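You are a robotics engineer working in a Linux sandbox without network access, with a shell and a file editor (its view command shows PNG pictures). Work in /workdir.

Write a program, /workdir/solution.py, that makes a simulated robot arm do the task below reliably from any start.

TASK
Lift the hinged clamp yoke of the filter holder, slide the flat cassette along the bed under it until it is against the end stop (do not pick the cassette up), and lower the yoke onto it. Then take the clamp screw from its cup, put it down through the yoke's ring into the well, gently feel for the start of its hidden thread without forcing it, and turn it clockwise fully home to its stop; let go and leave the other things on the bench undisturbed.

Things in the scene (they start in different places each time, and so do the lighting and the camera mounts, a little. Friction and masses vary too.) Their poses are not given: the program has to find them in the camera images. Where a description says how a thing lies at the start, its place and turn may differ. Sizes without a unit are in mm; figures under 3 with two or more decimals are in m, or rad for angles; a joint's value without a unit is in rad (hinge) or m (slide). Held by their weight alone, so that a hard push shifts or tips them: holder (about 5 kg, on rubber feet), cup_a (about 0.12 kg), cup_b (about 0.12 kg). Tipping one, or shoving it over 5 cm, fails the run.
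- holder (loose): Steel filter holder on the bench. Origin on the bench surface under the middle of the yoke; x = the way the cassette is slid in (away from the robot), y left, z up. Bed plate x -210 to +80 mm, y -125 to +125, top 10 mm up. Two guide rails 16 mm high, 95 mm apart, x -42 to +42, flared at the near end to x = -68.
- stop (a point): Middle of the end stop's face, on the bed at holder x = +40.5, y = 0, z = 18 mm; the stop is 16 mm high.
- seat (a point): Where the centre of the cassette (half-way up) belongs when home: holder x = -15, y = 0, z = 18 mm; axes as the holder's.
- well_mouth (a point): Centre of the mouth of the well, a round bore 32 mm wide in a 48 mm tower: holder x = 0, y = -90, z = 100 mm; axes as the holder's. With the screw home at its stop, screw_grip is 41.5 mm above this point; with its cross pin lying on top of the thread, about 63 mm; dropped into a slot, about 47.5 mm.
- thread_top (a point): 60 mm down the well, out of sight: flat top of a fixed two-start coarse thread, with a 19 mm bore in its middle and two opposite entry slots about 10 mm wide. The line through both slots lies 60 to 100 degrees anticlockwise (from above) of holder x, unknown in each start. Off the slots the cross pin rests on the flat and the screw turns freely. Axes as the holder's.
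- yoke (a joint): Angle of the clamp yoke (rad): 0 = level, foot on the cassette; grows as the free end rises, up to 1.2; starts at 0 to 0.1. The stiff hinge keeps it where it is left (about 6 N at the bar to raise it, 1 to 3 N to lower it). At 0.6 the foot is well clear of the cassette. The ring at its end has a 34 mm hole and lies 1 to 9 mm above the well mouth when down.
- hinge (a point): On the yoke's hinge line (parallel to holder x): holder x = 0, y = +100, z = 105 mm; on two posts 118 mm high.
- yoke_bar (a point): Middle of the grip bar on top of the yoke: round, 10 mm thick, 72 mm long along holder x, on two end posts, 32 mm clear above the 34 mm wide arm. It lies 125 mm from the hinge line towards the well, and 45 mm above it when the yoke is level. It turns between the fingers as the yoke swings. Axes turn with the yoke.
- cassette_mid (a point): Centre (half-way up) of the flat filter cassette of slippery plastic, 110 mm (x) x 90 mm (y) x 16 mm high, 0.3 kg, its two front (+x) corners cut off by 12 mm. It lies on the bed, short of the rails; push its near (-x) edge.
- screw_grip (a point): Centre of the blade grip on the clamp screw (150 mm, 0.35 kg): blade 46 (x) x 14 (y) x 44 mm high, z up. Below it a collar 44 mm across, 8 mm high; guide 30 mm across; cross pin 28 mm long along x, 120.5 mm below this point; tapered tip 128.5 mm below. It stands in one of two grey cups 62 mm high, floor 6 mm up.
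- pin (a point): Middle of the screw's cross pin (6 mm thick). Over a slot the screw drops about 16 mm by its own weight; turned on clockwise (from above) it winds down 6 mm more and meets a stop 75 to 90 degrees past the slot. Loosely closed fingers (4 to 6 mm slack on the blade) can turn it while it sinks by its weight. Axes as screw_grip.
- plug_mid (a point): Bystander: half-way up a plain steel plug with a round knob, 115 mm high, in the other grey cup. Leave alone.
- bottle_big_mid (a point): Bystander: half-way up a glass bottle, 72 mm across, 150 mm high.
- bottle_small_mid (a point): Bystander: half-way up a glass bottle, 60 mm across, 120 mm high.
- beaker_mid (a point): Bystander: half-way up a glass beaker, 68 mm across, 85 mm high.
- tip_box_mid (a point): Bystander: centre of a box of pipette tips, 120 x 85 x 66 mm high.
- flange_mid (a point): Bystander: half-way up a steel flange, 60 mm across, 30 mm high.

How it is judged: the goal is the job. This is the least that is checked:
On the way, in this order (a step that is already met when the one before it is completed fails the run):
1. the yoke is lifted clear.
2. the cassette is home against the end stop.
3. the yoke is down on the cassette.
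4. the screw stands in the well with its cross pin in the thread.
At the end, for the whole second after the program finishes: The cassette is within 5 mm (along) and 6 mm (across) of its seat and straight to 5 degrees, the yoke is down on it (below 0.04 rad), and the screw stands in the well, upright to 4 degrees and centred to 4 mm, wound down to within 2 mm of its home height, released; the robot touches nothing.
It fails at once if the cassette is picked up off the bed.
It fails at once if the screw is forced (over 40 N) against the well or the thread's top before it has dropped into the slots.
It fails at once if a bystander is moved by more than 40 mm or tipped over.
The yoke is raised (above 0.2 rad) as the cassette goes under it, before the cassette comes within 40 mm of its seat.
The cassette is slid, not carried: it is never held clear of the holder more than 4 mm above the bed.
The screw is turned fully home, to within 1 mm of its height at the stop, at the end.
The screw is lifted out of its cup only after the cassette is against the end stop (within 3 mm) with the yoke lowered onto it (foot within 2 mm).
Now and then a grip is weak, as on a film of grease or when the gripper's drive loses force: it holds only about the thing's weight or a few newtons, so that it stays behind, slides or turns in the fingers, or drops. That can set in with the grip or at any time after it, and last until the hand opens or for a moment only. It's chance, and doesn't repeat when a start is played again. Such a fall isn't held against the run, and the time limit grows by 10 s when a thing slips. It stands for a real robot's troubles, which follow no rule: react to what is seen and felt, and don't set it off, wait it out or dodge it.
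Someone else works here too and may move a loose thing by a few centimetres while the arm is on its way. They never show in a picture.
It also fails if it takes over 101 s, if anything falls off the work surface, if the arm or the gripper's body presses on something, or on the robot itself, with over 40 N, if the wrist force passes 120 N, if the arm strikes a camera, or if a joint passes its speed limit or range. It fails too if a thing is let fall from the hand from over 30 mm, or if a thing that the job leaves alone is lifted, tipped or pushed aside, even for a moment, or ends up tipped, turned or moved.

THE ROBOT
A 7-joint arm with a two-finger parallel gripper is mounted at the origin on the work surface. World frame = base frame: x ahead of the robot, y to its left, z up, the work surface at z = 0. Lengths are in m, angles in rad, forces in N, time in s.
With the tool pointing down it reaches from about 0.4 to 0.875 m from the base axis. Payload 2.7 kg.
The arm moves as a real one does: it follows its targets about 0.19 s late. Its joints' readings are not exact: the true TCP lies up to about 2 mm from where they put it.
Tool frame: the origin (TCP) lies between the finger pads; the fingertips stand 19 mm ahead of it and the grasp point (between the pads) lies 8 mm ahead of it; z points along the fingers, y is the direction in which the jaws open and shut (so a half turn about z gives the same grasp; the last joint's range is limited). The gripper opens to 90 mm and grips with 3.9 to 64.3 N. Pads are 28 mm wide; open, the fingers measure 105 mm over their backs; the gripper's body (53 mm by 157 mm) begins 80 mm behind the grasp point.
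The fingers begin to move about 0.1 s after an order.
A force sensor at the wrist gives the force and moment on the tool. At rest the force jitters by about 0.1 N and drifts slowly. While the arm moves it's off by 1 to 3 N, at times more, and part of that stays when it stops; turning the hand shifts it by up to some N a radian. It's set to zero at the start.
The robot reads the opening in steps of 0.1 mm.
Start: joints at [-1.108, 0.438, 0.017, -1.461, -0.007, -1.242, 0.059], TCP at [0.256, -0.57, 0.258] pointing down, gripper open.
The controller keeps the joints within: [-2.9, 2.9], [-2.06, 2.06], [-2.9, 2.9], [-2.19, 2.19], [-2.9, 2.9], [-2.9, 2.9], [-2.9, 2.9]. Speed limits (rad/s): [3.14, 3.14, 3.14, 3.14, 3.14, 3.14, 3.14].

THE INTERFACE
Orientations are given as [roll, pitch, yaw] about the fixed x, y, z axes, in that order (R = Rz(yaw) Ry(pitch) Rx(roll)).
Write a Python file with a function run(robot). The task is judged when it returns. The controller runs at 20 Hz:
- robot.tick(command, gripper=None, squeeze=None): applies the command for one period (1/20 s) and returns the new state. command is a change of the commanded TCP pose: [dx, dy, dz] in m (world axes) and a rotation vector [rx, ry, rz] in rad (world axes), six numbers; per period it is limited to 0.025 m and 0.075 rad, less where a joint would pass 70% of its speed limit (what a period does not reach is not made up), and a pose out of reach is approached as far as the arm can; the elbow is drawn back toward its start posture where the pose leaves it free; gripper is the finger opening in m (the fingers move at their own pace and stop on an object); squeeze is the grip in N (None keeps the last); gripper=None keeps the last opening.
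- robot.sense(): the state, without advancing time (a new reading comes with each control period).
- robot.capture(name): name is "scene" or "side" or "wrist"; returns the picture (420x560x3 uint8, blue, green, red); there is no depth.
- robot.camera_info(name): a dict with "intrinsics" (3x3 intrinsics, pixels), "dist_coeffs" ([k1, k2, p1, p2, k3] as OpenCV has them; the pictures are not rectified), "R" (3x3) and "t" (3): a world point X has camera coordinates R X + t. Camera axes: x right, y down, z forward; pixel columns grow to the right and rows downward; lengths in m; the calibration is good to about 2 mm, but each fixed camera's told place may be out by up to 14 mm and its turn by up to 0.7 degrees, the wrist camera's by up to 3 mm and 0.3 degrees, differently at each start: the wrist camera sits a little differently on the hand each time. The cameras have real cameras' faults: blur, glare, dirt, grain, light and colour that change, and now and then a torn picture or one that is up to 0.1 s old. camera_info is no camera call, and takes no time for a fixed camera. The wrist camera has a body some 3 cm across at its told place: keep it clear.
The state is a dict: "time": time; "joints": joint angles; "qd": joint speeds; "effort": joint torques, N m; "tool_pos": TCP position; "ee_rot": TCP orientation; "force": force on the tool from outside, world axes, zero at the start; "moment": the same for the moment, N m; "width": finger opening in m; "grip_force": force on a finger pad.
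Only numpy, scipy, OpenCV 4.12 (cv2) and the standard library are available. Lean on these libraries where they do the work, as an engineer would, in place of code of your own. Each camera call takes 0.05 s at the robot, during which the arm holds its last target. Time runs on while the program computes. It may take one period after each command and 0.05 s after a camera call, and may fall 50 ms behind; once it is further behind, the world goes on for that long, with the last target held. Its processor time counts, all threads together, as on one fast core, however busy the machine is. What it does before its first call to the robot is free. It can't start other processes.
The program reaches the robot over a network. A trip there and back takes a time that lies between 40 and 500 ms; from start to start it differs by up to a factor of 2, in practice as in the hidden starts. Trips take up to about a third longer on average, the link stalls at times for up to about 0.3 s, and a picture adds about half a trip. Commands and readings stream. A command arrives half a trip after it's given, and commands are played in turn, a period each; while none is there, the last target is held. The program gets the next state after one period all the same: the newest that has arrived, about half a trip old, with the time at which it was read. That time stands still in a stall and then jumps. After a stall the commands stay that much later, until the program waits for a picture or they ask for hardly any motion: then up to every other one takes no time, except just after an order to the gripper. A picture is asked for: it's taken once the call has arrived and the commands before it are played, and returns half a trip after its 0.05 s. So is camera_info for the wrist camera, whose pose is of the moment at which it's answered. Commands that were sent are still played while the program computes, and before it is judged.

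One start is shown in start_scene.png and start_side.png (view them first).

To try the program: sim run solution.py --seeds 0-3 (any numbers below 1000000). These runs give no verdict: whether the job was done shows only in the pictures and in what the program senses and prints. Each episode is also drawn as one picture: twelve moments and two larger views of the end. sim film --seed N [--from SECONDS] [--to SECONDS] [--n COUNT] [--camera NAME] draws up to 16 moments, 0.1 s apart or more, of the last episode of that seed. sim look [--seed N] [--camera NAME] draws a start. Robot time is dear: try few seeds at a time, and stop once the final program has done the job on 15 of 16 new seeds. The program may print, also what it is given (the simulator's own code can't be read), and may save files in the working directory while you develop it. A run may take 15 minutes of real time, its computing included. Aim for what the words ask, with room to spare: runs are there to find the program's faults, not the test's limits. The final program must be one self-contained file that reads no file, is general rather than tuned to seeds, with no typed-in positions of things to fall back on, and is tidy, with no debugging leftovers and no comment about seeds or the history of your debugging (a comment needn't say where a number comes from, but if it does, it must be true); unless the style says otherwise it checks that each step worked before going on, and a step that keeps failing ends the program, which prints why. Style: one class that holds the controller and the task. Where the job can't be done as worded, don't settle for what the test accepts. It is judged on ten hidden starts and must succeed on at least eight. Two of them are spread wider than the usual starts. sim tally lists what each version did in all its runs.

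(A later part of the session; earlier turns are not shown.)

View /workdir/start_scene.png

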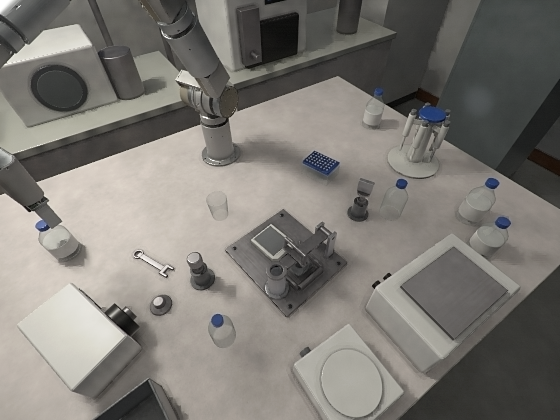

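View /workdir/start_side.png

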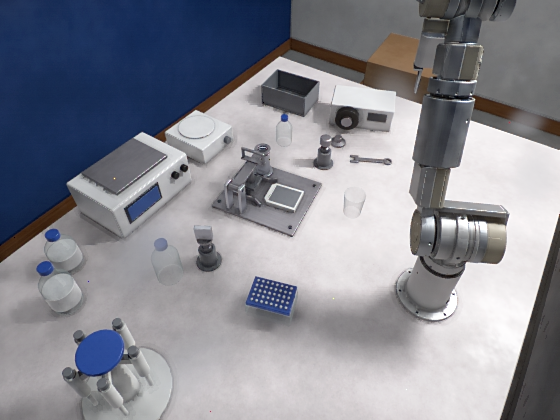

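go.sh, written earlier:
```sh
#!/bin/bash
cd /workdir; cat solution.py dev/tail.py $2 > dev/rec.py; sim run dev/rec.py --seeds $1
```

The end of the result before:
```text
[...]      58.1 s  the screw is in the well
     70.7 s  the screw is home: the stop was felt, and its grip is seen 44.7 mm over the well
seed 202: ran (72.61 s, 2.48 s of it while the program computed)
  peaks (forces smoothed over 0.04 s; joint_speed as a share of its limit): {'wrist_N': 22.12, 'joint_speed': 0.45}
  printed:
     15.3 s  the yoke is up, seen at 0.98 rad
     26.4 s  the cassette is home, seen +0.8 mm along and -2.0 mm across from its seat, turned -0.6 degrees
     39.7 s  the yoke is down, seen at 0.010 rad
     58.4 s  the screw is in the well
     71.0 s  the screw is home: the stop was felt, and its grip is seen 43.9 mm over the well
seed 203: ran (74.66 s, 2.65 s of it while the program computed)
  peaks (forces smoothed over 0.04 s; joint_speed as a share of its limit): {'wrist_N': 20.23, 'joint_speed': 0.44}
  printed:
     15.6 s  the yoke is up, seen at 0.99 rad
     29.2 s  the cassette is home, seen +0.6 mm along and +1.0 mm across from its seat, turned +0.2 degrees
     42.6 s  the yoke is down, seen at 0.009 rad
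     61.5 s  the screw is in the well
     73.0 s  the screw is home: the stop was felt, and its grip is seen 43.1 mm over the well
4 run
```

```bash
cd /workdir && sed -i 's/in pictures, which read up to 3 mm high/in pictures, which read about 2 mm high/' solution.py && sim tally | tail -2; sim run solution.py --seeds 204-207 | grep -v drawn
```

```text
version 19, solution.py: 4 runs, on seeds 200-203; peak wrist force 22 N, highest fall 4 mm, largest shift of a thing to be left alone 3 mm
The program as it stands hasn't run.
seed 204: ran (72.13 s, 2.08 s of it while the program computed)
  peaks (forces smoothed over 0.04 s; joint_speed as a share of its limit): {'wrist_N': 19.46, 'joint_speed': 0.44}
  printed:
     15.3 s  the yoke is up, seen at 0.97 rad
     26.4 s  the cassette is home, seen +1.3 mm along and -1.6 mm across from its seat, turned -0.5 degrees
     39.9 s  the yoke is down, seen at 0.007 rad
     58.1 s  the screw is in the well
     70.5 s  the screw is home: the stop was felt, and its grip is seen 43.3 mm over the well
seed 205: ran (76.33 s, 2.68 s of it while the program computed)
  peaks (forces smoothed over 0.04 s; joint_speed as a share of its limit): {'wrist_N': 21.97, 'joint_speed': 0.44}
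  printed:
     15.5 s  the yoke is up, seen at 0.97 rad
     28.2 s  the cassette is home, seen +0.3 mm along and +2.3 mm across from its seat, turned -0.4 degrees
     41.6 s  the yoke is down, seen at 0.007 rad
     61.7 s  the screw is in the well
     74.7 s  the screw is home: the stop was felt, and its grip is seen 42.5 mm over the well
seed 206: ran (71.49 s, 2.35 s of it while the program computed)
  peaks (forces smoothed over 0.04 s; joint_speed as a share of its limit): {'wrist_N': 18.75, 'joint_speed': 0.44}
  printed:
     14.8 s  the yoke is up, seen at 0.97 rad
     27.0 s  the cassette is home, seen +1.3 mm along and +1.8 mm across from its seat, turned +0.0 degrees
     39.5 s  the yoke is down, seen at 0.009 rad
     57.0 s  the screw is in the well
     69.9 s  the screw is home: the stop was felt, and its grip is seen 43.6 mm over the well
seed 207: ran (70.98 s, 2.21 s of it while the program computed)
  peaks (forces smoothed over 0.04 s; joint_speed as a share of its limit): {'wrist_N': 23.44, 'joint_speed': 0.45}
  printed:
     15.0 s  the yoke is up, seen at 0.96 rad
     25.9 s  the cassette is home, seen +1.0 mm along and -1.5 mm across from its seat, turned +0.6 degrees
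     39.0 s  the yoke is down, seen at 0.012 rad
     56.3 s  the screw is in the well
     69.3 s  the screw is home: the stop was felt, and its grip is seen 41.9 mm over the well
4 run
```

```bash
cd /workdir && sim run solution.py --seeds 208-211 | grep -v drawn
```

```text
seed 208: ran (74.74 s, 2.69 s of it while the program computed)
  peaks (forces smoothed over 0.04 s; joint_speed as a share of its limit): {'wrist_N': 20.31, 'joint_speed': 0.44}
  printed:
     14.5 s  the yoke is up, seen at 0.96 rad
     28.8 s  the cassette is home, seen +0.5 mm along and -2.4 mm across from its seat, turned -0.1 degrees
     42.4 s  the yoke is down, seen at 0.011 rad
     61.5 s  the screw is in the well
     73.1 s  the screw is home: the stop was felt, and its grip is seen 44.4 mm over the well
seed 209: ran (74.03 s, 2.27 s of it while the program computed)
  peaks (forces smoothed over 0.04 s; joint_speed as a share of its limit): {'wrist_N': 21.71, 'joint_speed': 0.45}
  printed:
     15.9 s  the yoke is up, seen at 0.97 rad
     29.0 s  the cassette is home, seen +1.5 mm along and -1.5 mm across from its seat, turned -0.9 degrees
     42.1 s  the yoke is down, seen at 0.014 rad
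     59.8 s  the screw is in the well
     72.4 s  the screw is home: the stop was felt, and its grip is seen 43.0 mm over the well
seed 210: ran (76.74 s, 2.82 s of it while the program computed)
  peaks (forces smoothed over 0.04 s; joint_speed as a share of its limit): {'wrist_N': 34.63, 'joint_speed': 0.45}
  printed:
     15.0 s  the yoke is up, seen at 0.95 rad
     22.9 s  the cassette is not home; trying again
     32.6 s  the cassette is home, seen +1.8 mm along and +1.9 mm across from its seat, turned +0.6 degrees
     44.8 s  the yoke is down, seen at 0.008 rad
     63.3 s  the screw is in the well
     75.1 s  the screw is home: the stop was felt, and its grip is seen 41.9 mm over the well
seed 211: ran (72.33 s, 2.71 s of it while the program computed)
  peaks (forces smoothed over 0.04 s; joint_speed as a share of its limit): {'wrist_N': 19.17, 'joint_speed': 0.42}
  printed:
     15.6 s  the yoke is up, seen at 0.95 rad
     27.6 s  the cassette is home, seen -0.1 mm along and +1.3 mm across from its seat, turned +1.5 degrees
     40.4 s  the yoke is down, seen at 0.008 rad
     60.4 s  the screw is in the well
     70.7 s  the screw is home: the stop was felt, and its grip is seen 42.3 mm over the well
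4 run
```

```bash
cd /workdir && sim film --seed 210 --from 21.6 --to 25.4 --n 12 --camera wrist; sim tally | tail -3
```

```text
picture: /workdir/pics/part_0_210.png
version 18, dev/rec.py: 1 runs, on seeds 105; peak wrist force 21 N, highest fall 2 mm, largest shift of a thing to be left alone 3 mm
version 19, solution.py: 4 runs, on seeds 200-203; peak wrist force 22 N, highest fall 4 mm, largest shift of a thing to be left alone 3 mm
version 20, solution.py as it stands: 8 runs, on seeds 204-211; peak wrist force 35 N, highest fall 8 mm, largest shift of a thing to be left alone 4 mm
```

View /workdir/pics/part_0_210.png

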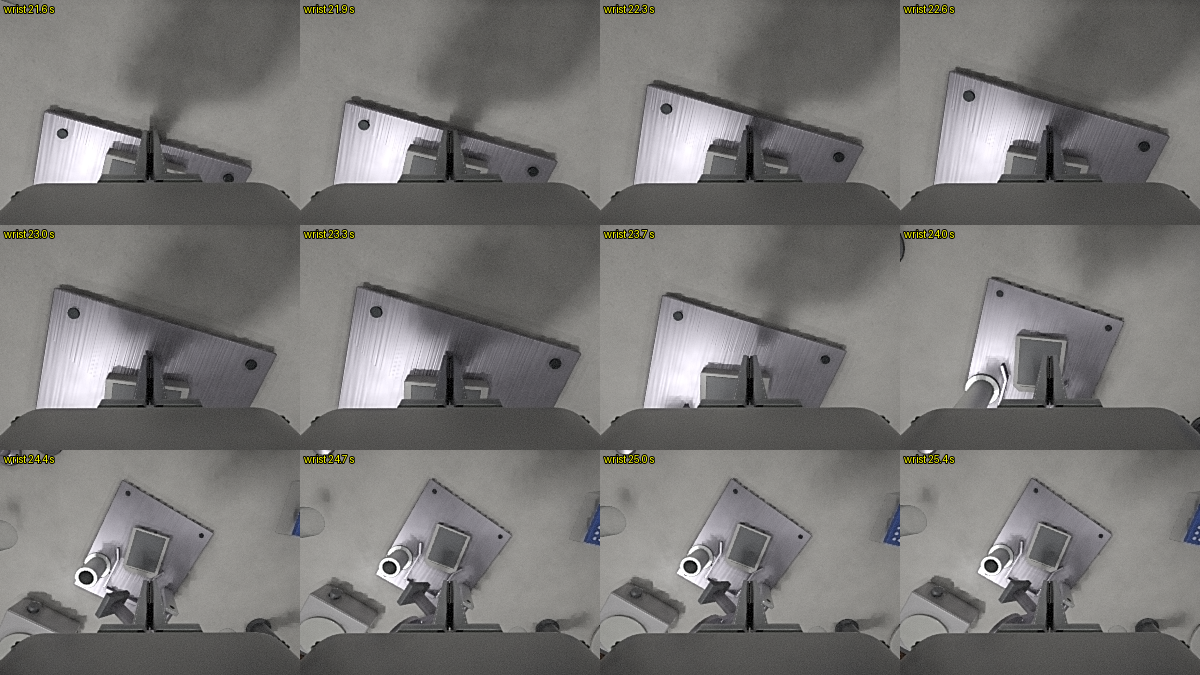

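```bash
cd /workdir/dev && export OPENBLAS_NUM_THREADS=1; python - <<'EOF'
from rv import *
import re
num=lambda t:np.array(re.search(r'\[(.*?)\]',t).group(1).split(),float)
for n in range(3,24):
    try: R=load(n)
    except Exception as e: continue
    N=R['notes']; L=R['log']
    P=[(t,s) for t,s in N if s.startswith('push_along')]
    if not P: continue
    t0=P[0][0]
    before=[num(s) for t,s in N if s.startswith('holder') and t<t0][-1]; after=[num(s) for t,s in N if s.startswith('holder') and t>t0][0]
    tt=[t for t,s in P if 'True' in s]
    if not tt: continue
    T=np.array([s['time'] for _,_,s in L]); F=np.array([np.r_[s['force'],s['moment']] for _,_,s in L])
    low=np.array([q[2]<0.04 for q,_,_ in L]); i0=np.argmax(low)
    zero=F[i0:i0+8].mean(0)
    m=(T>tt[0]-0.1)&(T<tt[0]+0.4); f=(F[m]-zero).mean(0)
    q=L[np.argmax(m)][0]; Rt=tool_pose(q)[:3,:3]
    ft,mt=Rt.T@f[:3],Rt.T@f[3:]
    y=(-0.0125*ft[1]-mt[2])/ft[0]
    # peak while sliding
    mm=low&(T<t0-0.5); pk=np.linalg.norm((F[mm]-zero)[:,:2],axis=1).max()
    print(n,'off square %5.1f'%np.degrees(wrap(q[5]-before[3]-np.pi)),'contact y(tool) %5.1f'%(y*1e3),'F',ft.round(1),'start',(before[5:7]*1e3).round(0),'%.3f'%before[7],'-> y %.1f turn %.3f'%(after[6]*1e3,after[7]),'pk %.1f'%pk)
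EOF
```

```text
17 off square -13.7 contact y(tool)   5.7 F [ 6.9 -1.6 -3.8] start [-144.   -5.] 0.024 -> y -2.0 turn -0.013 pk 6.6
18 off square  -0.1 contact y(tool)   3.8 F [ 8.1  0.7 -3.7] start [-129.   -6.] 0.070 -> y -0.1 turn 0.043 pk 2.2
19 off square  -0.1 contact y(tool)   4.3 F [ 8.1  0.7 -3.8] start [-129.   -6.] 0.071 -> y -0.0 turn 0.042 pk 2.4
20 off square  -8.0 contact y(tool)   5.9 F [ 8.6 -0.2 -4.4] start [-78.  -5.] 0.078 -> y -0.7 turn 0.014 pk 4.8
21 off square  -0.0 contact y(tool)  -2.2 F [ 7.5 -1.4 -3.5] start [-126.    3.] 0.015 -> y -2.3 turn -0.008 pk 3.8
22 off square  -9.9 contact y(tool)   5.7 F [ 7.7 -1.5 -3.6] start [-124.    2.] -0.053 -> y -0.7 turn -0.063 pk 2.3
23 off square -16.4 contact y(tool)   6.3 F [ 7.1 -2.  -3.5] start [-124.    1.] -0.046 -> y 0.3 turn -0.065 pk 2.4
```

```bash
cd /workdir && cat > /tmp/e5.py <<'EOF'
exec(open('/workdir/dev/ed.py').read())
rep("""        edge = (-0.014, 0, FINGERTIP - 0.006)
""","""        corner = -0.006 * np.clip(wrap(yaw - np.pi) / 0.1, -1, 1)    # turned off square, they lead with a corner
        edge = (-0.014, corner, FINGERTIP - 0.006)
""")
save()
EOF
python /tmp/e5.py; awk 'length>120' solution.py; cat > dev/pushonly.py <<'EOF'
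def DEV(task):
    def stop(): raise RuntimeError('push only')
    task.lower_yoke = stop
EOF
dev/go.sh 210 dev/pushonly.py 2>&1 | grep -v ' cup ' | cut -c1-150 ;dev/go.sh 105 dev/pushonly.py 2>&1 | grep -v ' cup ' | cut -c1-150
```

```text
seed 210: ran (33.09 s, 1.44 s of it while the program computed)
  peaks (forces smoothed over 0.04 s; joint_speed as a share of its limit): {'wrist_N': 15.65, 'joint_speed': 0.42}
  printed:
      4.0 s  bed [ 0.65  -0.004  0.051] 0.63
      6.6 s  holder [ 0.6502 -0.0019  0.0003  0.0451  0.0071 -0.1354 -0.0002  0.0214] [0.62 0.63 0.8 ]
      8.9 s  holder [ 0.6507 -0.002   0.0011  0.0465  0.0108 -0.1358 -0.0003  0.0221] [0.61 0.58 0.68]
     12.8 s  swing_yoke -> False F [ 1.  -8.6  9. ] yaw 0
     15.1 s  holder [ 0.6504 -0.003   0.0011  0.0435  0.9541 -0.135  -0.0003  0.0236] [0.65 0.58 0.78]
     15.1 s  the yoke is up, seen at 0.95 rad
     18.9 s  holder [ 0.6485 -0.0015  0.0005  0.0423  0.9541 -0.1357 -0.0017  0.0274] [0.6  0.43 0.83]
     25.3 s  push_along -> True F [-6.8 -0.5  3.8] yaw -163
     26.5 s  holder [ 0.65   -0.0019  0.0012  0.0439  0.9541 -0.0158  0.0016  0.0366] [0.62 0.   0.62]
     27.4 s  push_along -> True F [-7.1 -0.4  2.1] yaw -163
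     28.2 s  holder [ 0.6499 -0.0017  0.0014  0.0439  0.9541 -0.0154  0.002   0.0258] [0.62 0.   0.63]
     28.2 s  the cassette is home, seen -0.4 mm along and +2.0 mm across from its seat, turned +1.5 degrees
     31.5 s  stopped: push only
    record 24 cpu 3.1
seed 210 drawn, picture: /workdir/pics/film_47_210.png
1 run
seed 105: ran (31.19 s, 1.33 s of it while the program computed)
  peaks (forces smoothed over 0.04 s; joint_speed as a share of its limit): {'wrist_N': 18.79, 'joint_speed': 0.45}
  printed:
      3.8 s  bed [0.63  0.039 0.002] 0.60
      6.5 s  holder [ 0.6324  0.0411  0.0007  0.0055  0.0451 -0.1238  0.0006 -0.0427] [0.65 0.66 0.83]
      8.7 s  holder [ 0.6329  0.0406  0.0013  0.0083  0.0453 -0.1239  0.0011 -0.044 ] [0.68 0.62 0.72]
     12.5 s  swing_yoke -> False F [ -1.5 -13.2  11.6] yaw 0
     15.3 s  holder [ 0.6328  0.0403  0.0014  0.0043  0.9493 -0.1236  0.0004 -0.0432] [0.68 0.57 0.78]
     15.3 s  the yoke is up, seen at 0.95 rad
     19.0 s  holder [ 0.6321  0.0413  0.0008  0.0097  0.9495 -0.1238  0.0011 -0.0471] [0.64 0.43 0.82]
     25.2 s  push_along -> True F [-6.1 -1.5  3. ] yaw 164
     26.4 s  holder [ 0.6327  0.0422  0.0012  0.0094  0.9495 -0.0155  0.0016 -0.0226] [0.56 0.   0.58]
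     26.4 s  the cassette is home, seen -0.5 mm along and +1.6 mm across from its seat, turned -1.3 degrees
     29.7 s  stopped: push only
    record 25 cpu 2.8
seed 105 drawn, picture: /workdir/pics/film_48_105.png
1 run
```

```bash
cd /workdir/dev && export OPENBLAS_NUM_THREADS=1; python rv.py 25 t 10.2 13.3 2 | cut -c1-140; cd ..; sim film --seed 105 --from 11.8 --to 13.3 --n 4 --camera wrist
```

```text
10.25 cmd [633.1  17.8 159.9] 0.5 err [-0.1  0.2  0.4] F [0.2 0.2 1.1] M [ 0.08 -0.07 -0.09] w 9.6 g 18.0 q4 -1.56 q7 0.10
10.35 cmd [633.1  17.8 159.9] 0.5 err [-0.1  0.3  0.4] F [0.9 0.5 1.2] M [ 0.1  -0.22 -0.09] w 9.6 g 18.0 q4 -1.56 q7 0.10
10.43 cmd [633.1  18.6 161.7] 0.5 err [-0.2 -0.6 -1.6] F [1.6 0.6 1. ] M [ 0.15 -0.38 -0.09] w 9.6 g 18.0 q4 -1.56 q7 0.10
10.54 cmd [633.1  20.5 165.9] 0.5 err [-0.1 -2.5 -6. ] F [2.9 0.5 1.3] M [ 0.16 -0.61 -0.09] w 9.6 g 18.0 q4 -1.56 q7 0.10
10.65 cmd [633.   23.6 172.2] 0.5 err [ -0.1  -5.7 -12.2] F [4.7 0.1 0.2] M [ 0.12 -1.03 -0.1 ] w 9.6 g 18.0 q4 -1.56 q7 0.09
10.75 cmd [633.   27.3 178.5] 0.5 err [ -0.1  -9.3 -18.5] F [ 5.6 -1.1 -3.7] M [-0.15 -1.19 -0.1 ] w 9.6 g 18.0 q4 -1.56 q7 0.09
10.85 cmd [633.   31.2 184.6] 0.5 err [ -0.1 -13.  -24. ] F [ 5.2 -2.7 -5.1] M [-0.48 -1.12 -0.1 ] w 9.6 g 18.0 q4 -1.56 q7 0.09
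10.94 cmd [632.9  35.6 190.5] 0.5 err [ -0.  -16.5 -27.8] F [ 5.  -5.1 -4.1] M [-1.09 -1.17 -0.08] w 9.6 g 18.0 q4 -1.56 q7 0.10
11.05 cmd [632.9  40.2 196.2] 0.5 err [ -0.  -19.2 -29.2] F [ 5.3 -6.3 -4.1] M [-1.36 -1.18 -0.03] w 9.6 g 18.0 q4 -1.55 q7 0.10
11.12 cmd [632.9  45.1 201.6] 0.5 err [  0.  -22.1 -30.2] F [ 4.7 -6.7 -3.6] M [-1.51 -1.1  -0.03] w 9.6 g 18.0 q4 -1.55 q7 0.11
11.12 cmd [632.8  50.3 206.7] 0.5 err [  0.1 -27.3 -35.4] F [ 4.7 -6.7 -3.6] M [-1.51 -1.1  -0.03] w 9.6 g 18.0 q4 -1.55 q7 0.11
11.12 cmd [632.8  55.8 211.5] 0.5 err [  0.1 -32.8 -40.2] F [ 4.7 -6.7 -3.6] M [-1.51 -1.1  -0.03] w 9.6 g 18.0 q4 -1.55 q7 0.11
11.45 cmd [632.7  61.6 216. ] 0.5 err [  0.1 -27.8 -26.6] F [ 2.8 -9.5  0.3] M [-2.02 -0.75 -0.01] w 9.6 g 18.0 q4 -1.52 q7 0.12
11.54 cmd [632.7  67.4 220.4] 0.5 err [  0.1 -32.2 -29. ] F [  3.7 -10.3   0.1] M [-2.13 -0.85 -0.01] w 9.6 g 18.0 q4 -1.52 q7 0.13
11.65 cmd [632.6  73.6 224.4] 0.5 err [  0.2 -35.9 -29.7] F [  3.6 -11.6   1.3] M [-2.4  -0.82  0.01] w 9.6 g 18.0 q4 -1.52 q7 0.13
11.72 cmd [632.6  79.9 228.2] 0.5 err [  0.2 -39.5 -30.1] F [  2.8 -12.1   2.2] M [-2.59 -0.7   0.04] w 9.6 g 18.0 q4 -1.51 q7 0.14
11.82 cmd [632.5  86.4 231.6] 0.5 err [  0.3 -42.2 -29. ] F [  2.4 -12.7   3.6] M [-2.82 -0.55  0.05] w 9.6 g 18.0 q4 -1.51 q7 0.14
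11.94 cmd [632.5  93.  234.8] 0.5 err [  0.3 -42.9 -25.9] F [  2.  -13.9   6.2] M [-3.06 -0.37  0.08] w 9.6 g 18.0 q4 -1.50 q7 0.15
12.03 cmd [632.4  99.8 237.8] 0.5 err [  0.4 -45.  -24.5] F [  1.4 -14.4   7.5] M [-3.16 -0.23  0.09] w 9.6 g 18.0 q4 -1.49 q7 0.16
12.15 cmd [632.3 106.8 240.5] 0.5 err [  0.4 -45.7 -21.8] F [  0.3 -14.5   8.4] M [-3.11 -0.05  0.07] w 9.6 g 18.0 q4 -1.48 q7 0.17
12.24 cmd [632.3 113.8 242.8] 0.5 err [  0.5 -47.7 -20.3] F [ -0.7 -15.   10.9] M [-3.18  0.05  0.08] w 9.6 g 18.0 q4 -1.48 q7 0.18
12.35 cmd [632.3 116.8 244.2] 0.5 err [  0.5 -44.4 -17.4] F [ -1.1 -14.9  11.8] M [-3.18  0.23  0.09] w 9.6 g 18.0 q4 -1.47 q7 0.19
12.46 cmd [632.3 116.8 244.2] 0.5 err [  0.5 -37.6 -13.6] F [ -1.1 -13.1  11.7] M [-2.85  0.29  0.1 ] w 9.6 g 18.0 q4 -1.46 q7 0.21
12.47 cmd [632.3 116.8 244.2] 0.5 err [  0.5 -36.5 -13.1] F [ -1.5 -13.2  11.6] M [-2.79  0.27  0.1 ] w 9.6 g 18.0 q4 -1.46 q7 0.21
12.64 cmd [632.3 116.8 244.2] 0.5 err [  0.5 -25.5  -8.4] F [ -2.1 -10.8  10.6] M [-2.33  0.31  0.11] w 9.6 g 18.0 q4 -1.45 q7 0.22
12.74 cmd [632.3 116.8 244.2] 0.5 err [  0.4 -19.1  -6.2] F [-1.4 -8.3  8.1] M [-1.91  0.24  0.12] w 9.6 g 18.0 q4 -1.44 q7 0.23
12.85 cmd [632.3 116.8 244.2] 0.5 err [  0.4 -14.7  -4.7] F [-0.8 -8.8  8.5] M [-1.9   0.22  0.09] w 9.6 g 18.0 q4 -1.44 q7 0.24
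12.95 cmd [632.3 116.8 244.2] 0.5 err [  0.4 -12.8  -4. ] F [-0.9 -8.   7.9] M [-1.74  0.17  0.08] w 9.6 g 18.0 q4 -1.44 q7 0.24
13.03 cmd [632.3 116.8 244.2] 0.5 err [  0.4 -11.6  -4. ] F [ 0.6 -3.4  2. ] M [-0.64 -0.14  0.01] w 10.9 g 1.6 q4 -1.44 q7 0.24
13.14 cmd [632.3 116.8 244.2] 0.5 err [-0.5 -6.  -4.3] F [-0.   0.2  0.2] M [ 0.04 -0.01  0.01] w 22.6 g 0.0 q4 -1.44 q7 0.24
13.25 cmd [632.3 116.8 244.2] 0.5 err [-0.5 -2.3 -4.1] F [-0.2  0.   0.2] M [ 0.03 -0.03 -0.01] w 33.7 g 0.0 q4 -1.44 q7 0.24
picture: /workdir/pics/part_1_105.png
```

```bash
cd /workdir && md5sum solution.py && sim run solution.py --seeds 300-303 | grep -v drawn
```

```text
79f1be3936fbdc3db32010dba9d8b61a  solution.py
seed 300: ran (71.61 s, 2.46 s of it while the program computed)
  peaks (forces smoothed over 0.04 s; joint_speed as a share of its limit): {'wrist_N': 20.59, 'joint_speed': 0.6}
  printed:
     14.4 s  the yoke is up, seen at 0.96 rad
     27.4 s  the cassette is home, seen +0.3 mm along and +1.9 mm across from its seat, turned +0.8 degrees
     39.9 s  the yoke is down, seen at 0.010 rad
     58.0 s  the screw is in the well
     70.0 s  the screw is home: the stop was felt, and its grip is seen 43.8 mm over the well
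seed 301: ran (72.43 s, 2.23 s of it while the program computed)
  peaks (forces smoothed over 0.04 s; joint_speed as a share of its limit): {'wrist_N': 19.09, 'joint_speed': 0.42}
  printed:
     14.7 s  the yoke is up, seen at 0.98 rad
     26.5 s  the cassette is home, seen +0.6 mm along and -2.2 mm across from its seat, turned +0.3 degrees
     39.6 s  the yoke is down, seen at 0.003 rad
     59.6 s  the screw is in the well
     70.8 s  the screw is home: the stop was felt, and its grip is seen 43.1 mm over the well
seed 302: ran (75.43 s, 2.53 s of it while the program computed)
  peaks (forces smoothed over 0.04 s; joint_speed as a share of its limit): {'wrist_N': 22.54, 'joint_speed': 0.45}
  printed:
     15.2 s  the yoke is up, seen at 0.97 rad
     28.7 s  the cassette is home, seen +0.3 mm along and +2.1 mm across from its seat, turned -0.1 degrees
     42.5 s  the yoke is down, seen at 0.009 rad
     61.3 s  the screw is in the well
     73.8 s  the screw is home: the stop was felt, and its grip is seen 44.1 mm over the well
seed 303: ran (72.29 s, 2.65 s of it while the program computed)
  peaks (forces smoothed over 0.04 s; joint_speed as a share of its limit): {'wrist_N': 14.72, 'joint_speed': 0.43}
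  printed:
     14.8 s  the yoke is up, seen at 0.96 rad
     25.7 s  the cassette is home, seen +0.4 mm along and +2.2 mm across from its seat, turned +0.4 degrees
     37.7 s  the yoke is down, seen at 0.007 rad
     57.7 s  the screw is in the well
     70.6 s  the screw is home: the stop was felt, and its grip is seen 44.1 mm over the well
4 run
```

```bash
cd /workdir && sim run solution.py --seeds 304-307 | grep -v drawn
```

```text
seed 304: ran (75.24 s, 2.85 s of it while the program computed)
  peaks (forces smoothed over 0.04 s; joint_speed as a share of its limit): {'wrist_N': 18.79, 'joint_speed': 0.44}
  printed:
     15.5 s  the yoke is up, seen at 0.96 rad
     28.9 s  the cassette is home, seen +0.8 mm along and -1.3 mm across from its seat, turned -1.6 degrees
     41.9 s  the yoke is down, seen at 0.009 rad
     62.5 s  the screw is in the well
     73.6 s  the screw is home: the stop was felt, and its grip is seen 42.6 mm over the well
seed 305: ran (74.67 s, 2.55 s of it while the program computed)
  peaks (forces smoothed over 0.04 s; joint_speed as a share of its limit): {'wrist_N': 17.6, 'joint_speed': 0.58}
  printed:
     16.1 s  the yoke is up, seen at 0.95 rad
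     28.8 s  the cassette is home, seen -0.5 mm along and +0.6 mm across from its seat, turned +0.9 degrees
     41.9 s  the yoke is down, seen at 0.004 rad
     61.0 s  the screw is in the well
     73.0 s  the screw is home: the stop was felt, and its grip is seen 44.5 mm over the well
seed 306: ran (68.63 s, 2.37 s of it while the program computed)
  peaks (forces smoothed over 0.04 s; joint_speed as a share of its limit): {'wrist_N': 16.48, 'joint_speed': 0.42}
  printed:
     14.7 s  the yoke is up, seen at 0.95 rad
     25.5 s  the cassette is home, seen +0.4 mm along and -2.4 mm across from its seat, turned -0.5 degrees
     37.4 s  the yoke is down, seen at 0.003 rad
     55.9 s  the screw is in the well
     67.0 s  the screw is home: the stop was felt, and its grip is seen 44.4 mm over the well
seed 307: ran (71.65 s, 2.64 s of it while the program computed)
  peaks (forces smoothed over 0.04 s; joint_speed as a share of its limit): {'wrist_N': 15.25, 'joint_speed': 0.43}
  printed:
     15.3 s  the yoke is up, seen at 0.96 rad
     27.5 s  the cassette is home, seen +1.0 mm along and -2.4 mm across from its seat, turned -1.0 degrees
     39.5 s  the yoke is down, seen at 0.005 rad
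     57.1 s  the screw is in the well
     70.0 s  the screw is home: the stop was felt, and its grip is seen 42.6 mm over the well
4 run
```

```bash
cd /workdir && sim run solution.py --seeds 308-311 | grep -v drawn
```

```text
seed 308: ran (69.67 s, 2.48 s of it while the program computed)
  peaks (forces smoothed over 0.04 s; joint_speed as a share of its limit): {'wrist_N': 14.2, 'joint_speed': 0.42}
  printed:
     14.9 s  the yoke is up, seen at 0.95 rad
     25.5 s  the cassette is home, seen +0.6 mm along and +1.6 mm across from its seat, turned +1.1 degrees
     37.5 s  the yoke is down, seen at 0.015 rad
     55.6 s  the screw is in the well
     68.0 s  the screw is home: the stop was felt, and its grip is seen 42.6 mm over the well
seed 309: ran (73.16 s, 2.54 s of it while the program computed)
  peaks (forces smoothed over 0.04 s; joint_speed as a share of its limit): {'wrist_N': 20.64, 'joint_speed': 0.54}
  printed:
     15.4 s  the yoke is up, seen at 0.97 rad
     26.4 s  the cassette is home, seen +0.1 mm along and +1.6 mm across from its seat, turned -1.1 degrees
     39.9 s  the yoke is down, seen at 0.006 rad
     59.1 s  the screw is in the well
     71.5 s  the screw is home: the stop was felt, and its grip is seen 43.0 mm over the well
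seed 310: ran (76.88 s, 2.61 s of it while the program computed)
  peaks (forces smoothed over 0.04 s; joint_speed as a share of its limit): {'wrist_N': 20.95, 'joint_speed': 0.44}
  printed:
     15.7 s  the yoke is up, seen at 0.99 rad
     30.5 s  the cassette is home, seen +0.5 mm along and -1.3 mm across from its seat, turned -0.4 degrees
     43.5 s  the yoke is down, seen at 0.009 rad
     62.7 s  the screw is in the well
     75.2 s  the screw is home: the stop was felt, and its grip is seen 42.8 mm over the well
seed 311: ran (78.6 s, 2.76 s of it while the program computed)
  peaks (forces smoothed over 0.04 s; joint_speed as a share of its limit): {'wrist_N': 20.89, 'joint_speed': 0.45}
  printed:
     15.8 s  the yoke is up, seen at 0.95 rad
     31.1 s  the cassette is home, seen +0.4 mm along and -2.8 mm across from its seat, turned -0.3 degrees
     45.0 s  the yoke is down, seen at 0.005 rad
     65.5 s  the screw is in the well
     77.0 s  the screw is home: the stop was felt, and its grip is seen 43.2 mm over the well
4 run
```

```bash
cd /workdir && sim run solution.py --seeds 312-315 | grep -v drawn; sim tally | tail -8; md5sum solution.py; ls -t pics/film_*_3??.png | head -16
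```

```text
seed 312: ran (75.72 s, 2.58 s of it while the program computed)
  peaks (forces smoothed over 0.04 s; joint_speed as a share of its limit): {'wrist_N': 19.87, 'joint_speed': 0.44}
  printed:
     15.3 s  the yoke is up, seen at 0.97 rad
     28.7 s  the cassette is home, seen +0.2 mm along and +1.8 mm across from its seat, turned +1.4 degrees
     41.4 s  the yoke is down, seen at 0.011 rad
     60.6 s  the screw is in the well
     74.1 s  the screw is home: the stop was felt, and its grip is seen 42.6 mm over the well
seed 313: ran (72.9 s, 2.15 s of it while the program computed)
  peaks (forces smoothed over 0.04 s; joint_speed as a share of its limit): {'wrist_N': 18.94, 'joint_speed': 0.53}
  printed:
     15.5 s  the yoke is up, seen at 0.97 rad
     26.6 s  the cassette is home, seen -0.8 mm along and +0.7 mm across from its seat, turned +1.3 degrees
     40.3 s  the yoke is down, seen at -0.001 rad
     58.0 s  the screw is in the well
     71.3 s  the screw is home: the stop was felt, and its grip is seen 42.3 mm over the well
seed 314: ran (72.87 s, 2.33 s of it while the program computed)
  peaks (forces smoothed over 0.04 s; joint_speed as a share of its limit): {'wrist_N': 14.92, 'joint_speed': 0.43}
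  printed:
     15.0 s  the yoke is up, seen at 0.97 rad
     26.4 s  the cassette is home, seen -0.1 mm along and -1.8 mm across from its seat, turned -0.7 degrees
     39.1 s  the yoke is down, seen at -0.003 rad
     59.2 s  the screw is in the well
     71.2 s  the screw is home: the stop was felt, and its grip is seen 43.5 mm over the well
seed 315: ran (72.93 s, 2.48 s of it while the program computed)
  peaks (forces smoothed over 0.04 s; joint_speed as a share of its limit): {'wrist_N': 21.06, 'joint_speed': 0.57}
  printed:
     15.1 s  the yoke is up, seen at 0.97 rad
     27.0 s  the cassette is home, seen +1.6 mm along and +2.1 mm across from its seat, turned -0.0 degrees
     40.5 s  the yoke is down, seen at 0.008 rad
     58.8 s  the screw is in the well
     71.3 s  the screw is home: the stop was felt, and its grip is seen 43.0 mm over the well
4 run
version 15, solution.py: 4 runs, on seeds 100-103; peak wrist force 22 N, highest fall 9 mm, largest shift of a thing to be left alone 4 mm
version 16, dev/rec.py: 1 runs, on seeds 102; peak wrist force 20 N, highest fall 7 mm, largest shift of a thing to be left alone 4 mm
version 17, solution.py: 4 runs, on seeds 104-107; peak wrist force 19 N, highest fall 7 mm, largest shift of a thing to be left alone 3 mm
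version 18, dev/rec.py: 1 runs, on seeds 105; peak wrist force 21 N, highest fall 2 mm, largest shift of a thing to be left alone 3 mm
version 19, solution.py: 4 runs, on seeds 200-203; peak wrist force 22 N, highest fall 4 mm, largest shift of a thing to be left alone 3 mm
version 20, solution.py: 8 runs, on seeds 204-211; peak wrist force 35 N, highest fall 8 mm, largest shift of a thing to be left alone 4 mm
version 21, dev/rec.py: 2 runs, on seeds 105,210; peak wrist force 19 N, highest fall 0 mm, largest shift of a thing to be left alone 0 mm
version 22, solution.py as it stands: 16 runs, on seeds 300-315; peak wrist force 22 N, highest fall 8 mm, largest shift of a thing to be left alone 3 mm
79f1be3936fbdc3db32010dba9d8b61a  solution.py
pics/film_64_315.png
pics/film_64_314.png
pics/film_64_313.png
pics/film_64_312.png
pics/film_60_311.png
pics/film_60_310.png
pics/film_60_309.png
pics/film_60_308.png
pics/film_56_307.png
pics/film_56_306.png
pics/film_56_305.png
pics/film_56_304.png
pics/film_52_303.png
pics/film_52_302.png
pics/film_52_301.png
pics/film_52_300.png
```

```bash
cd /workdir && python - <<'EOF'
import cv2,glob,numpy as np
W=[];S=[]
for s in range(300,316):
    im=cv2.imread(glob.glob(f'pics/film_*_{s}.png')[0])
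    w=cv2.resize(im[720:1050,60:540],(480,330)); d=cv2.resize(im[780:1110,660:1140],(480,330))
    for x,L in((w,W),(d,S)): cv2.putText(x,str(s),(5,22),0,.7,(0,255,255),2); L.append(x)
for L,n in((W,'w'),(S,'s')): cv2.imwrite(f'pics/end_{n}.png',np.vstack([np.hstack(L[i:i+4]) for i in range(0,16,4)]))
EOF
grep -n '#' solution.py | cut -c1-150
```

View /workdir/pics/end_w.png

View /workdir/pics/end_s.png

```text
20:# Holder, cassette and screw.
22:BAR = (0.0, -0.125, 0.045)      # in the yoke's frame
27:SCREW_TIP = 0.1285              # below the screw's grip point
28:GRIP_IN_CUP = 0.1345            # height of the screw's grip over the bench
29:GRIP_ON_THREAD = 0.063          # heights of the screw's grip over the well's mouth
31:HEIGHT_TOLERANCE = 0.0045       # for that height in pictures, which read about 2 mm high
32:STOP_ANGLE = np.radians(-2.5)   # the blade's angle on the holder at the thread's stop ...
33:STOP_RANGE = np.radians(38)     # ... give or take this, which includes a margin
35:# Arm.
38:WRIST_MIN_RADIUS = 0.445        # nearer the base, with the fingers on the bed, the elbow nears its limit
39:YAW_RANGE = 2.78                # of the hand, either side of the arm's direction
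40:LEVER = np.array([1, 1, 1, 0.2, 0.2, 0.2])    # weighs a pose's angles against its lengths
42:# How the job is done.
47:FIRM_SQUEEZE = 50.0             # to carry the screw
48:LIGHT_SQUEEZE = 14.0            # in the well, where the screw should slide rather than be forced
49:GRASP_HEIGHT = 0.003            # of the TCP over the screw's grip point
50:ENTRY_ANGLE = np.radians(118)   # clear of the slots, and a short clockwise turn before them
51:SLACK = 0.005                   # of the fingers on the blade while turning ...
52:BACKLASH = np.radians(15)       # ... which lets the hand lead the blade by this
53:WINDING_TIME = 20.0             # to take hold of the screw again, turn it and look
106:# ---------------------------------------------------------------- edge models (mm)
203:# ---------------------------------------------------------------- matching models to a picture
204:# A scene is a function from a parameter vector to a list of (model, world pose).
357:# ---------------------------------------------------------------- finding the things
359:ON_THE_BED = grid([-0.15, -0.09, -0.03], [0], span(0.375, 0.075))    # where to search for the cassette
361:ANY_ANGLE = np.arange(0.04, 1.2, 0.1)                                # and for the yoke
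420:    x[2] *= 0.5    # the height only takes up the arm's own error, so it is drawn back to the bench
470:    depth = 0.07    # it can rock a little about a point this far down the well
490:# ---------------------------------------------------------------- controller and task
498:        self.q = tool_vector(pose(*self.state["tool_pos"], *self.state["ee_rot"]), 0.0)    # as commanded
500:        self.wrenches = [np.zeros(6)]    # the latest readings of force and moment
502:        self.camera = None               # the wrist camera's pose in the tool's frame
503:        self.holder = None               # the parameters of holder_scene()
504:        self.cups = []                   # where the screw may be, the likeliest first
519:    # ---- motion
611:    # ---- seeing
622:        # The summed commands run ahead of the arm's own target if one of them was out of reach.
686:    # ---- the yoke
758:    # ---- the cassette
761:        # The camera must face the robot to pass the yoke, and the last joint stops short of a half turn.
785:        corner = -0.006 * np.clip(wrap(yaw - np.pi) / 0.1, -1, 1)    # turned off square, they lead with a corner
789:        # Close to the base, the hand leans outwards to keep the wrist within reach.
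798:        y += 0.5 * CASSETTE_HALF * np.sin(turn)    # off its centre, so as to straighten it
814:            y = way[-1][1]    # it is wedged askew: press again and draw its tail into line
835:    # ---- the screw
856:        middle = self.q[5] if near else direction(grip) + 0.95    # on the way to the angle needed at the well
900:            lean = x[4] * np.cos(grasp[5]) - x[3] * np.sin(grasp[5])    # in the blade's plane, where it stays
952:            clear = height > SCREW_TIP + 0.008    # the cross pin is still above the ring
```

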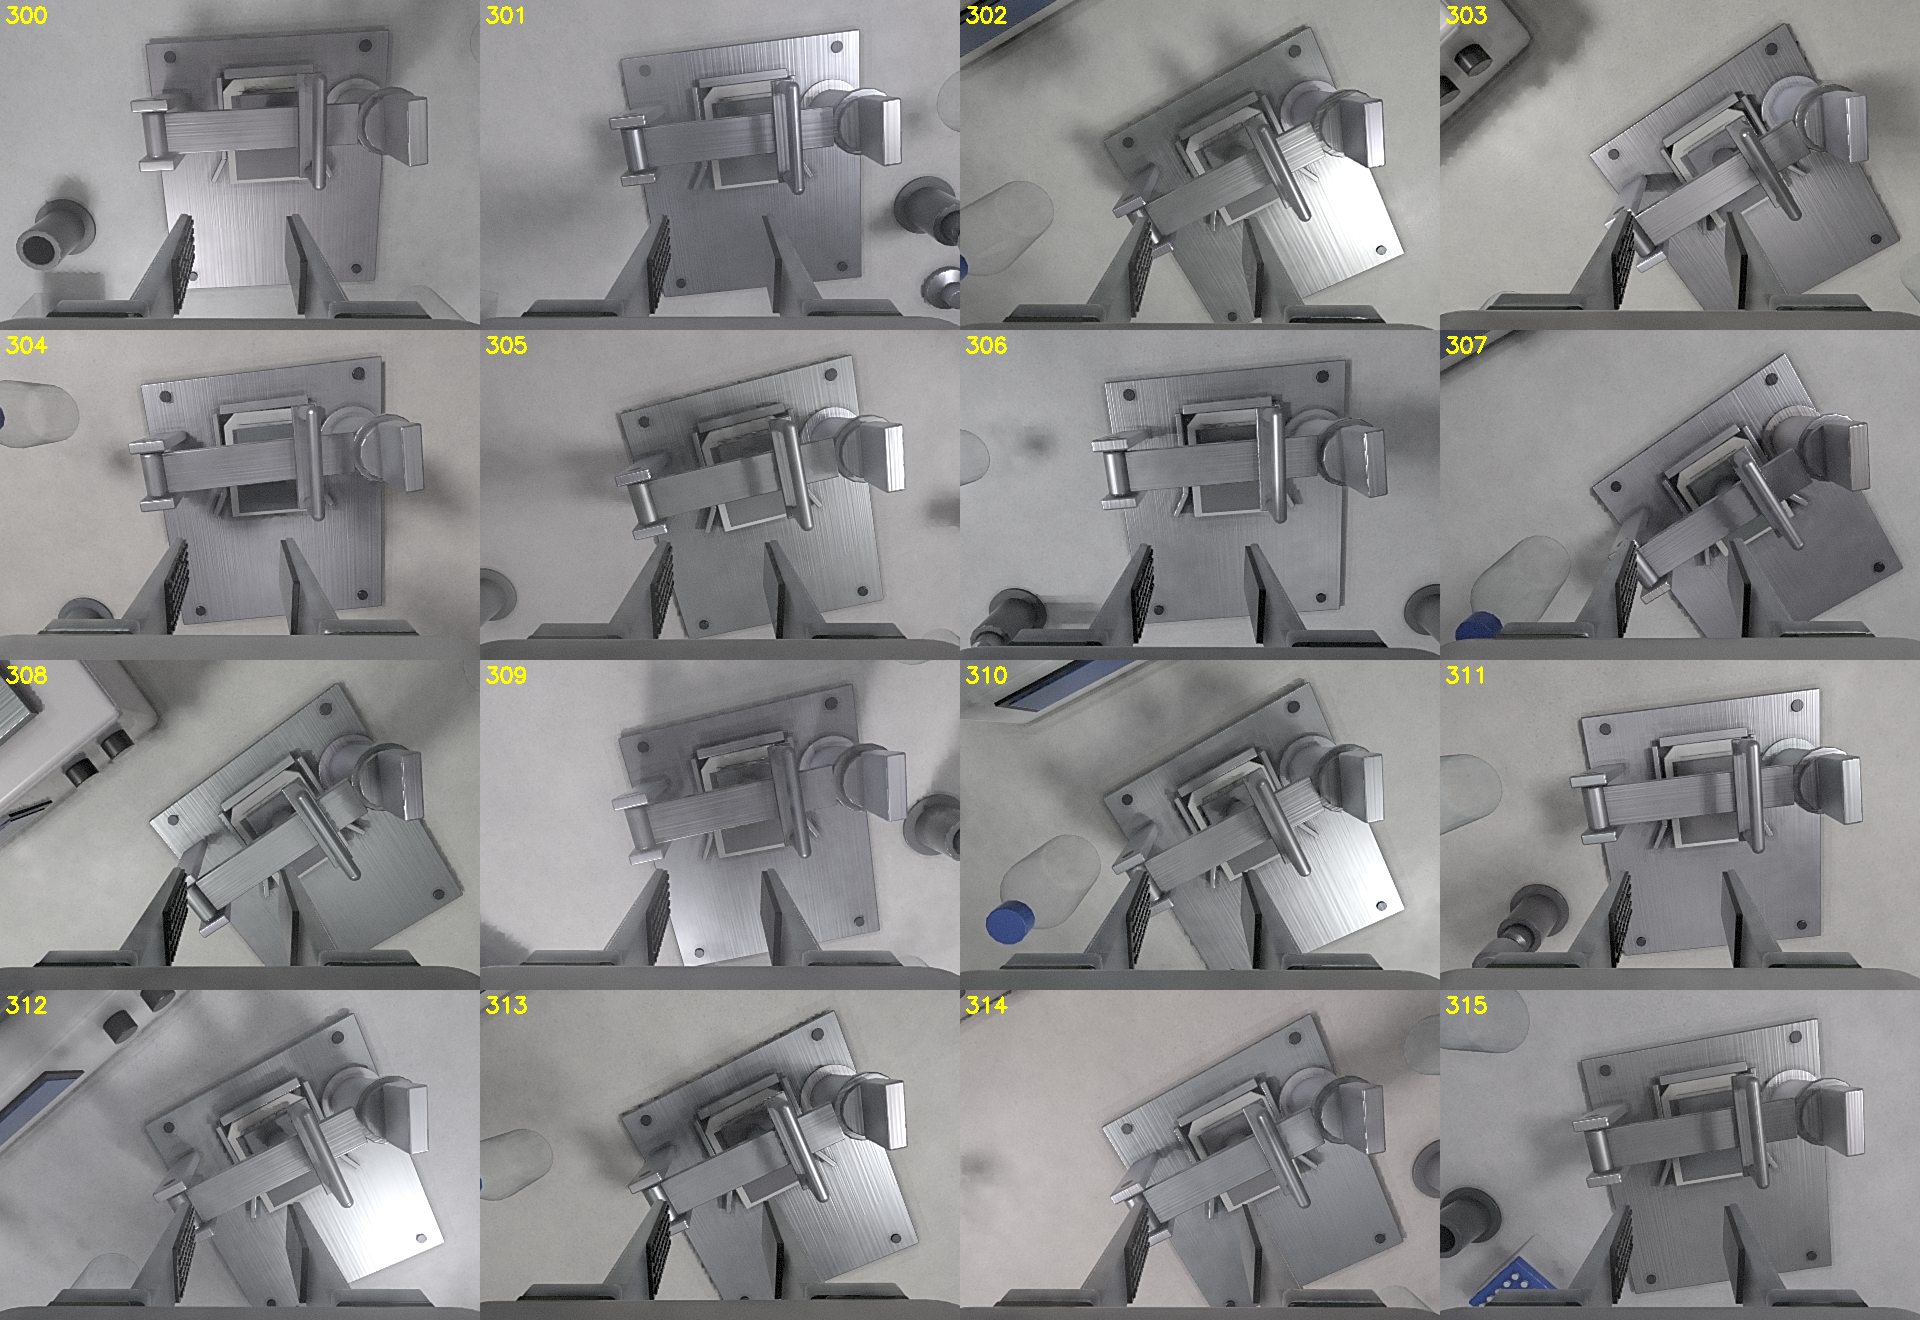

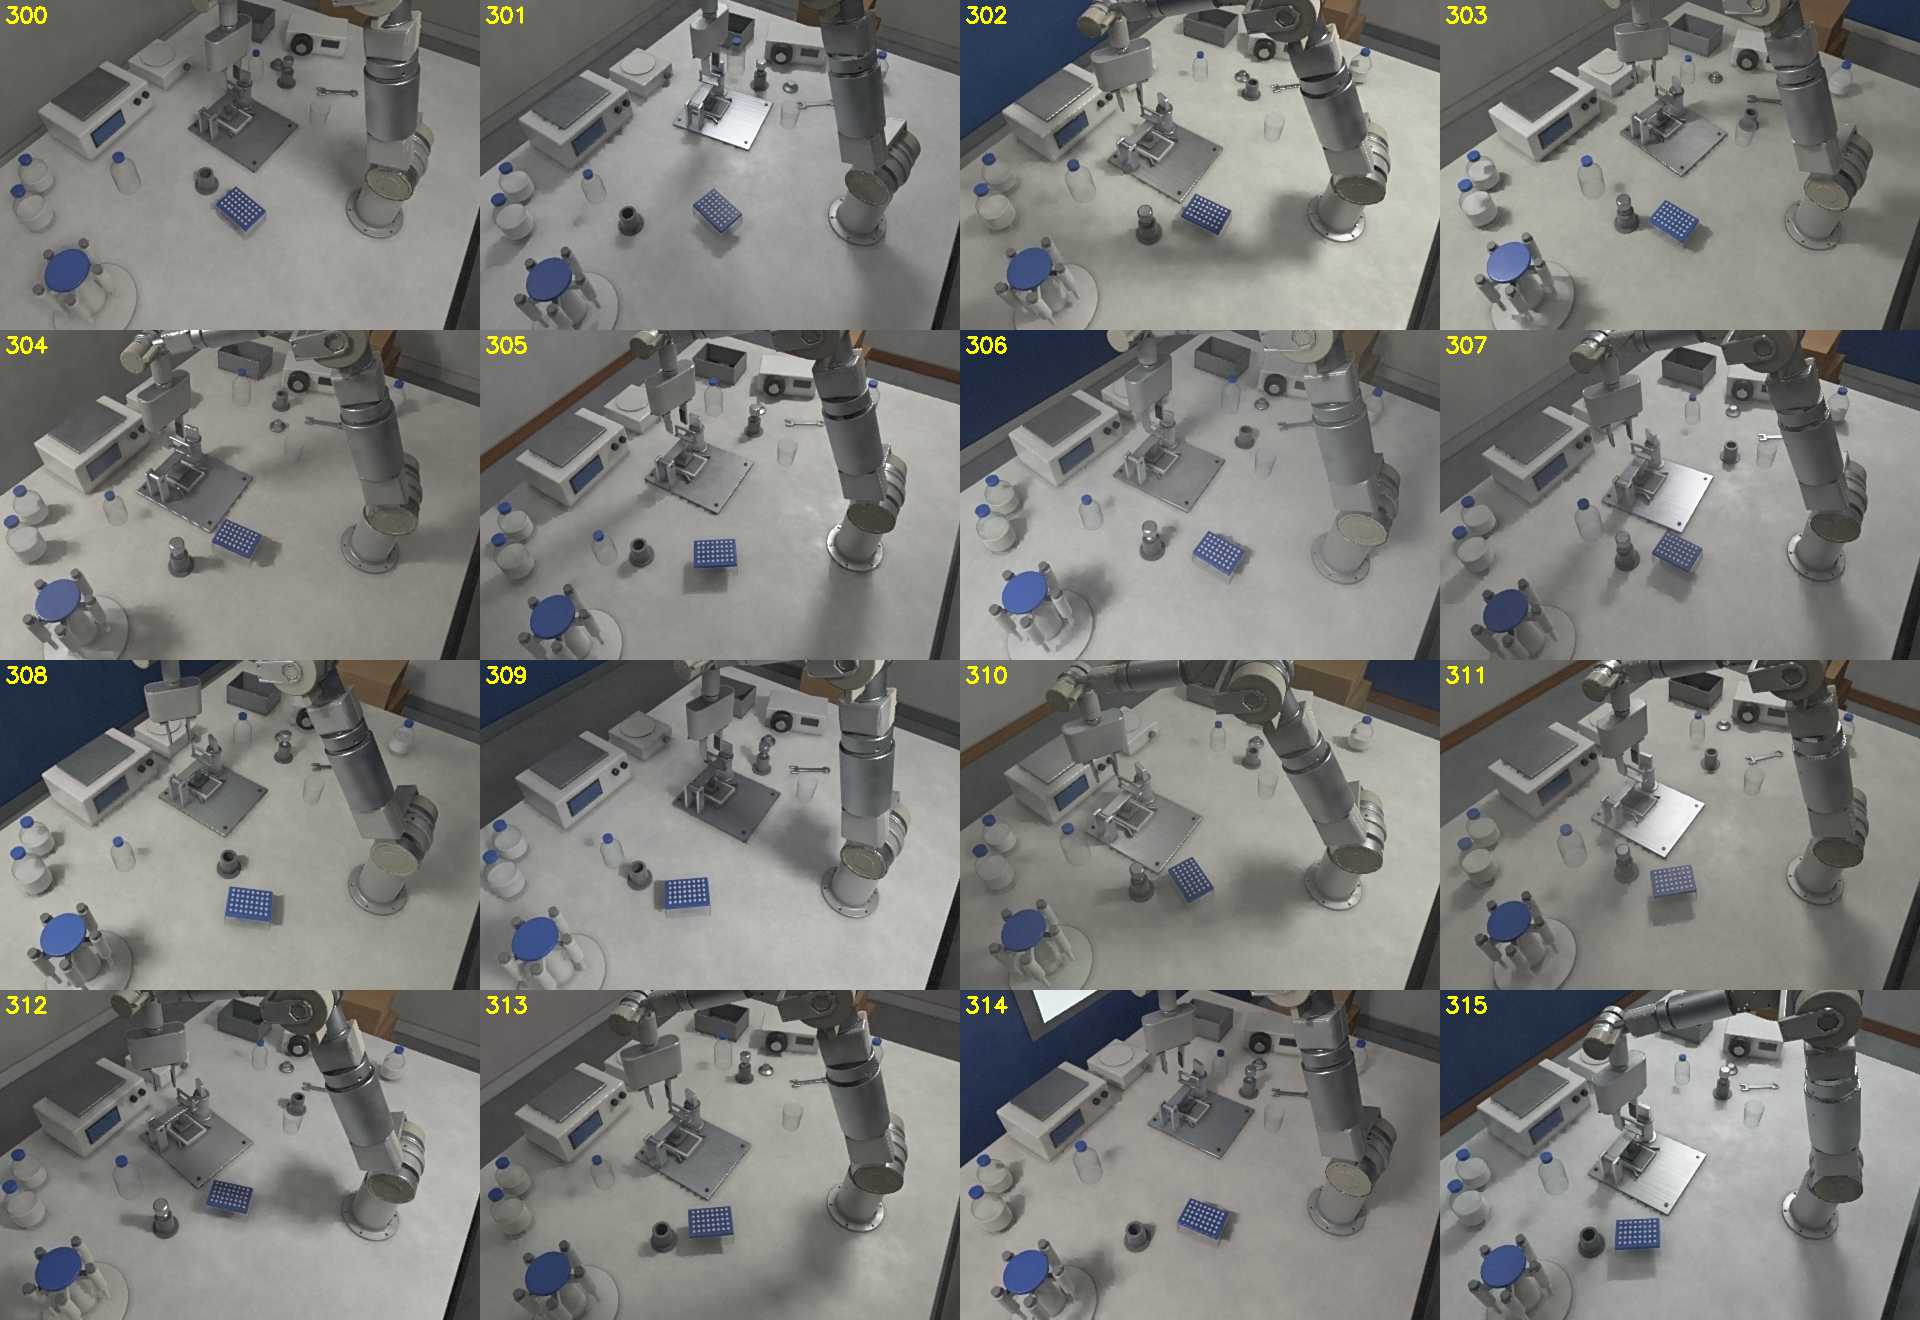

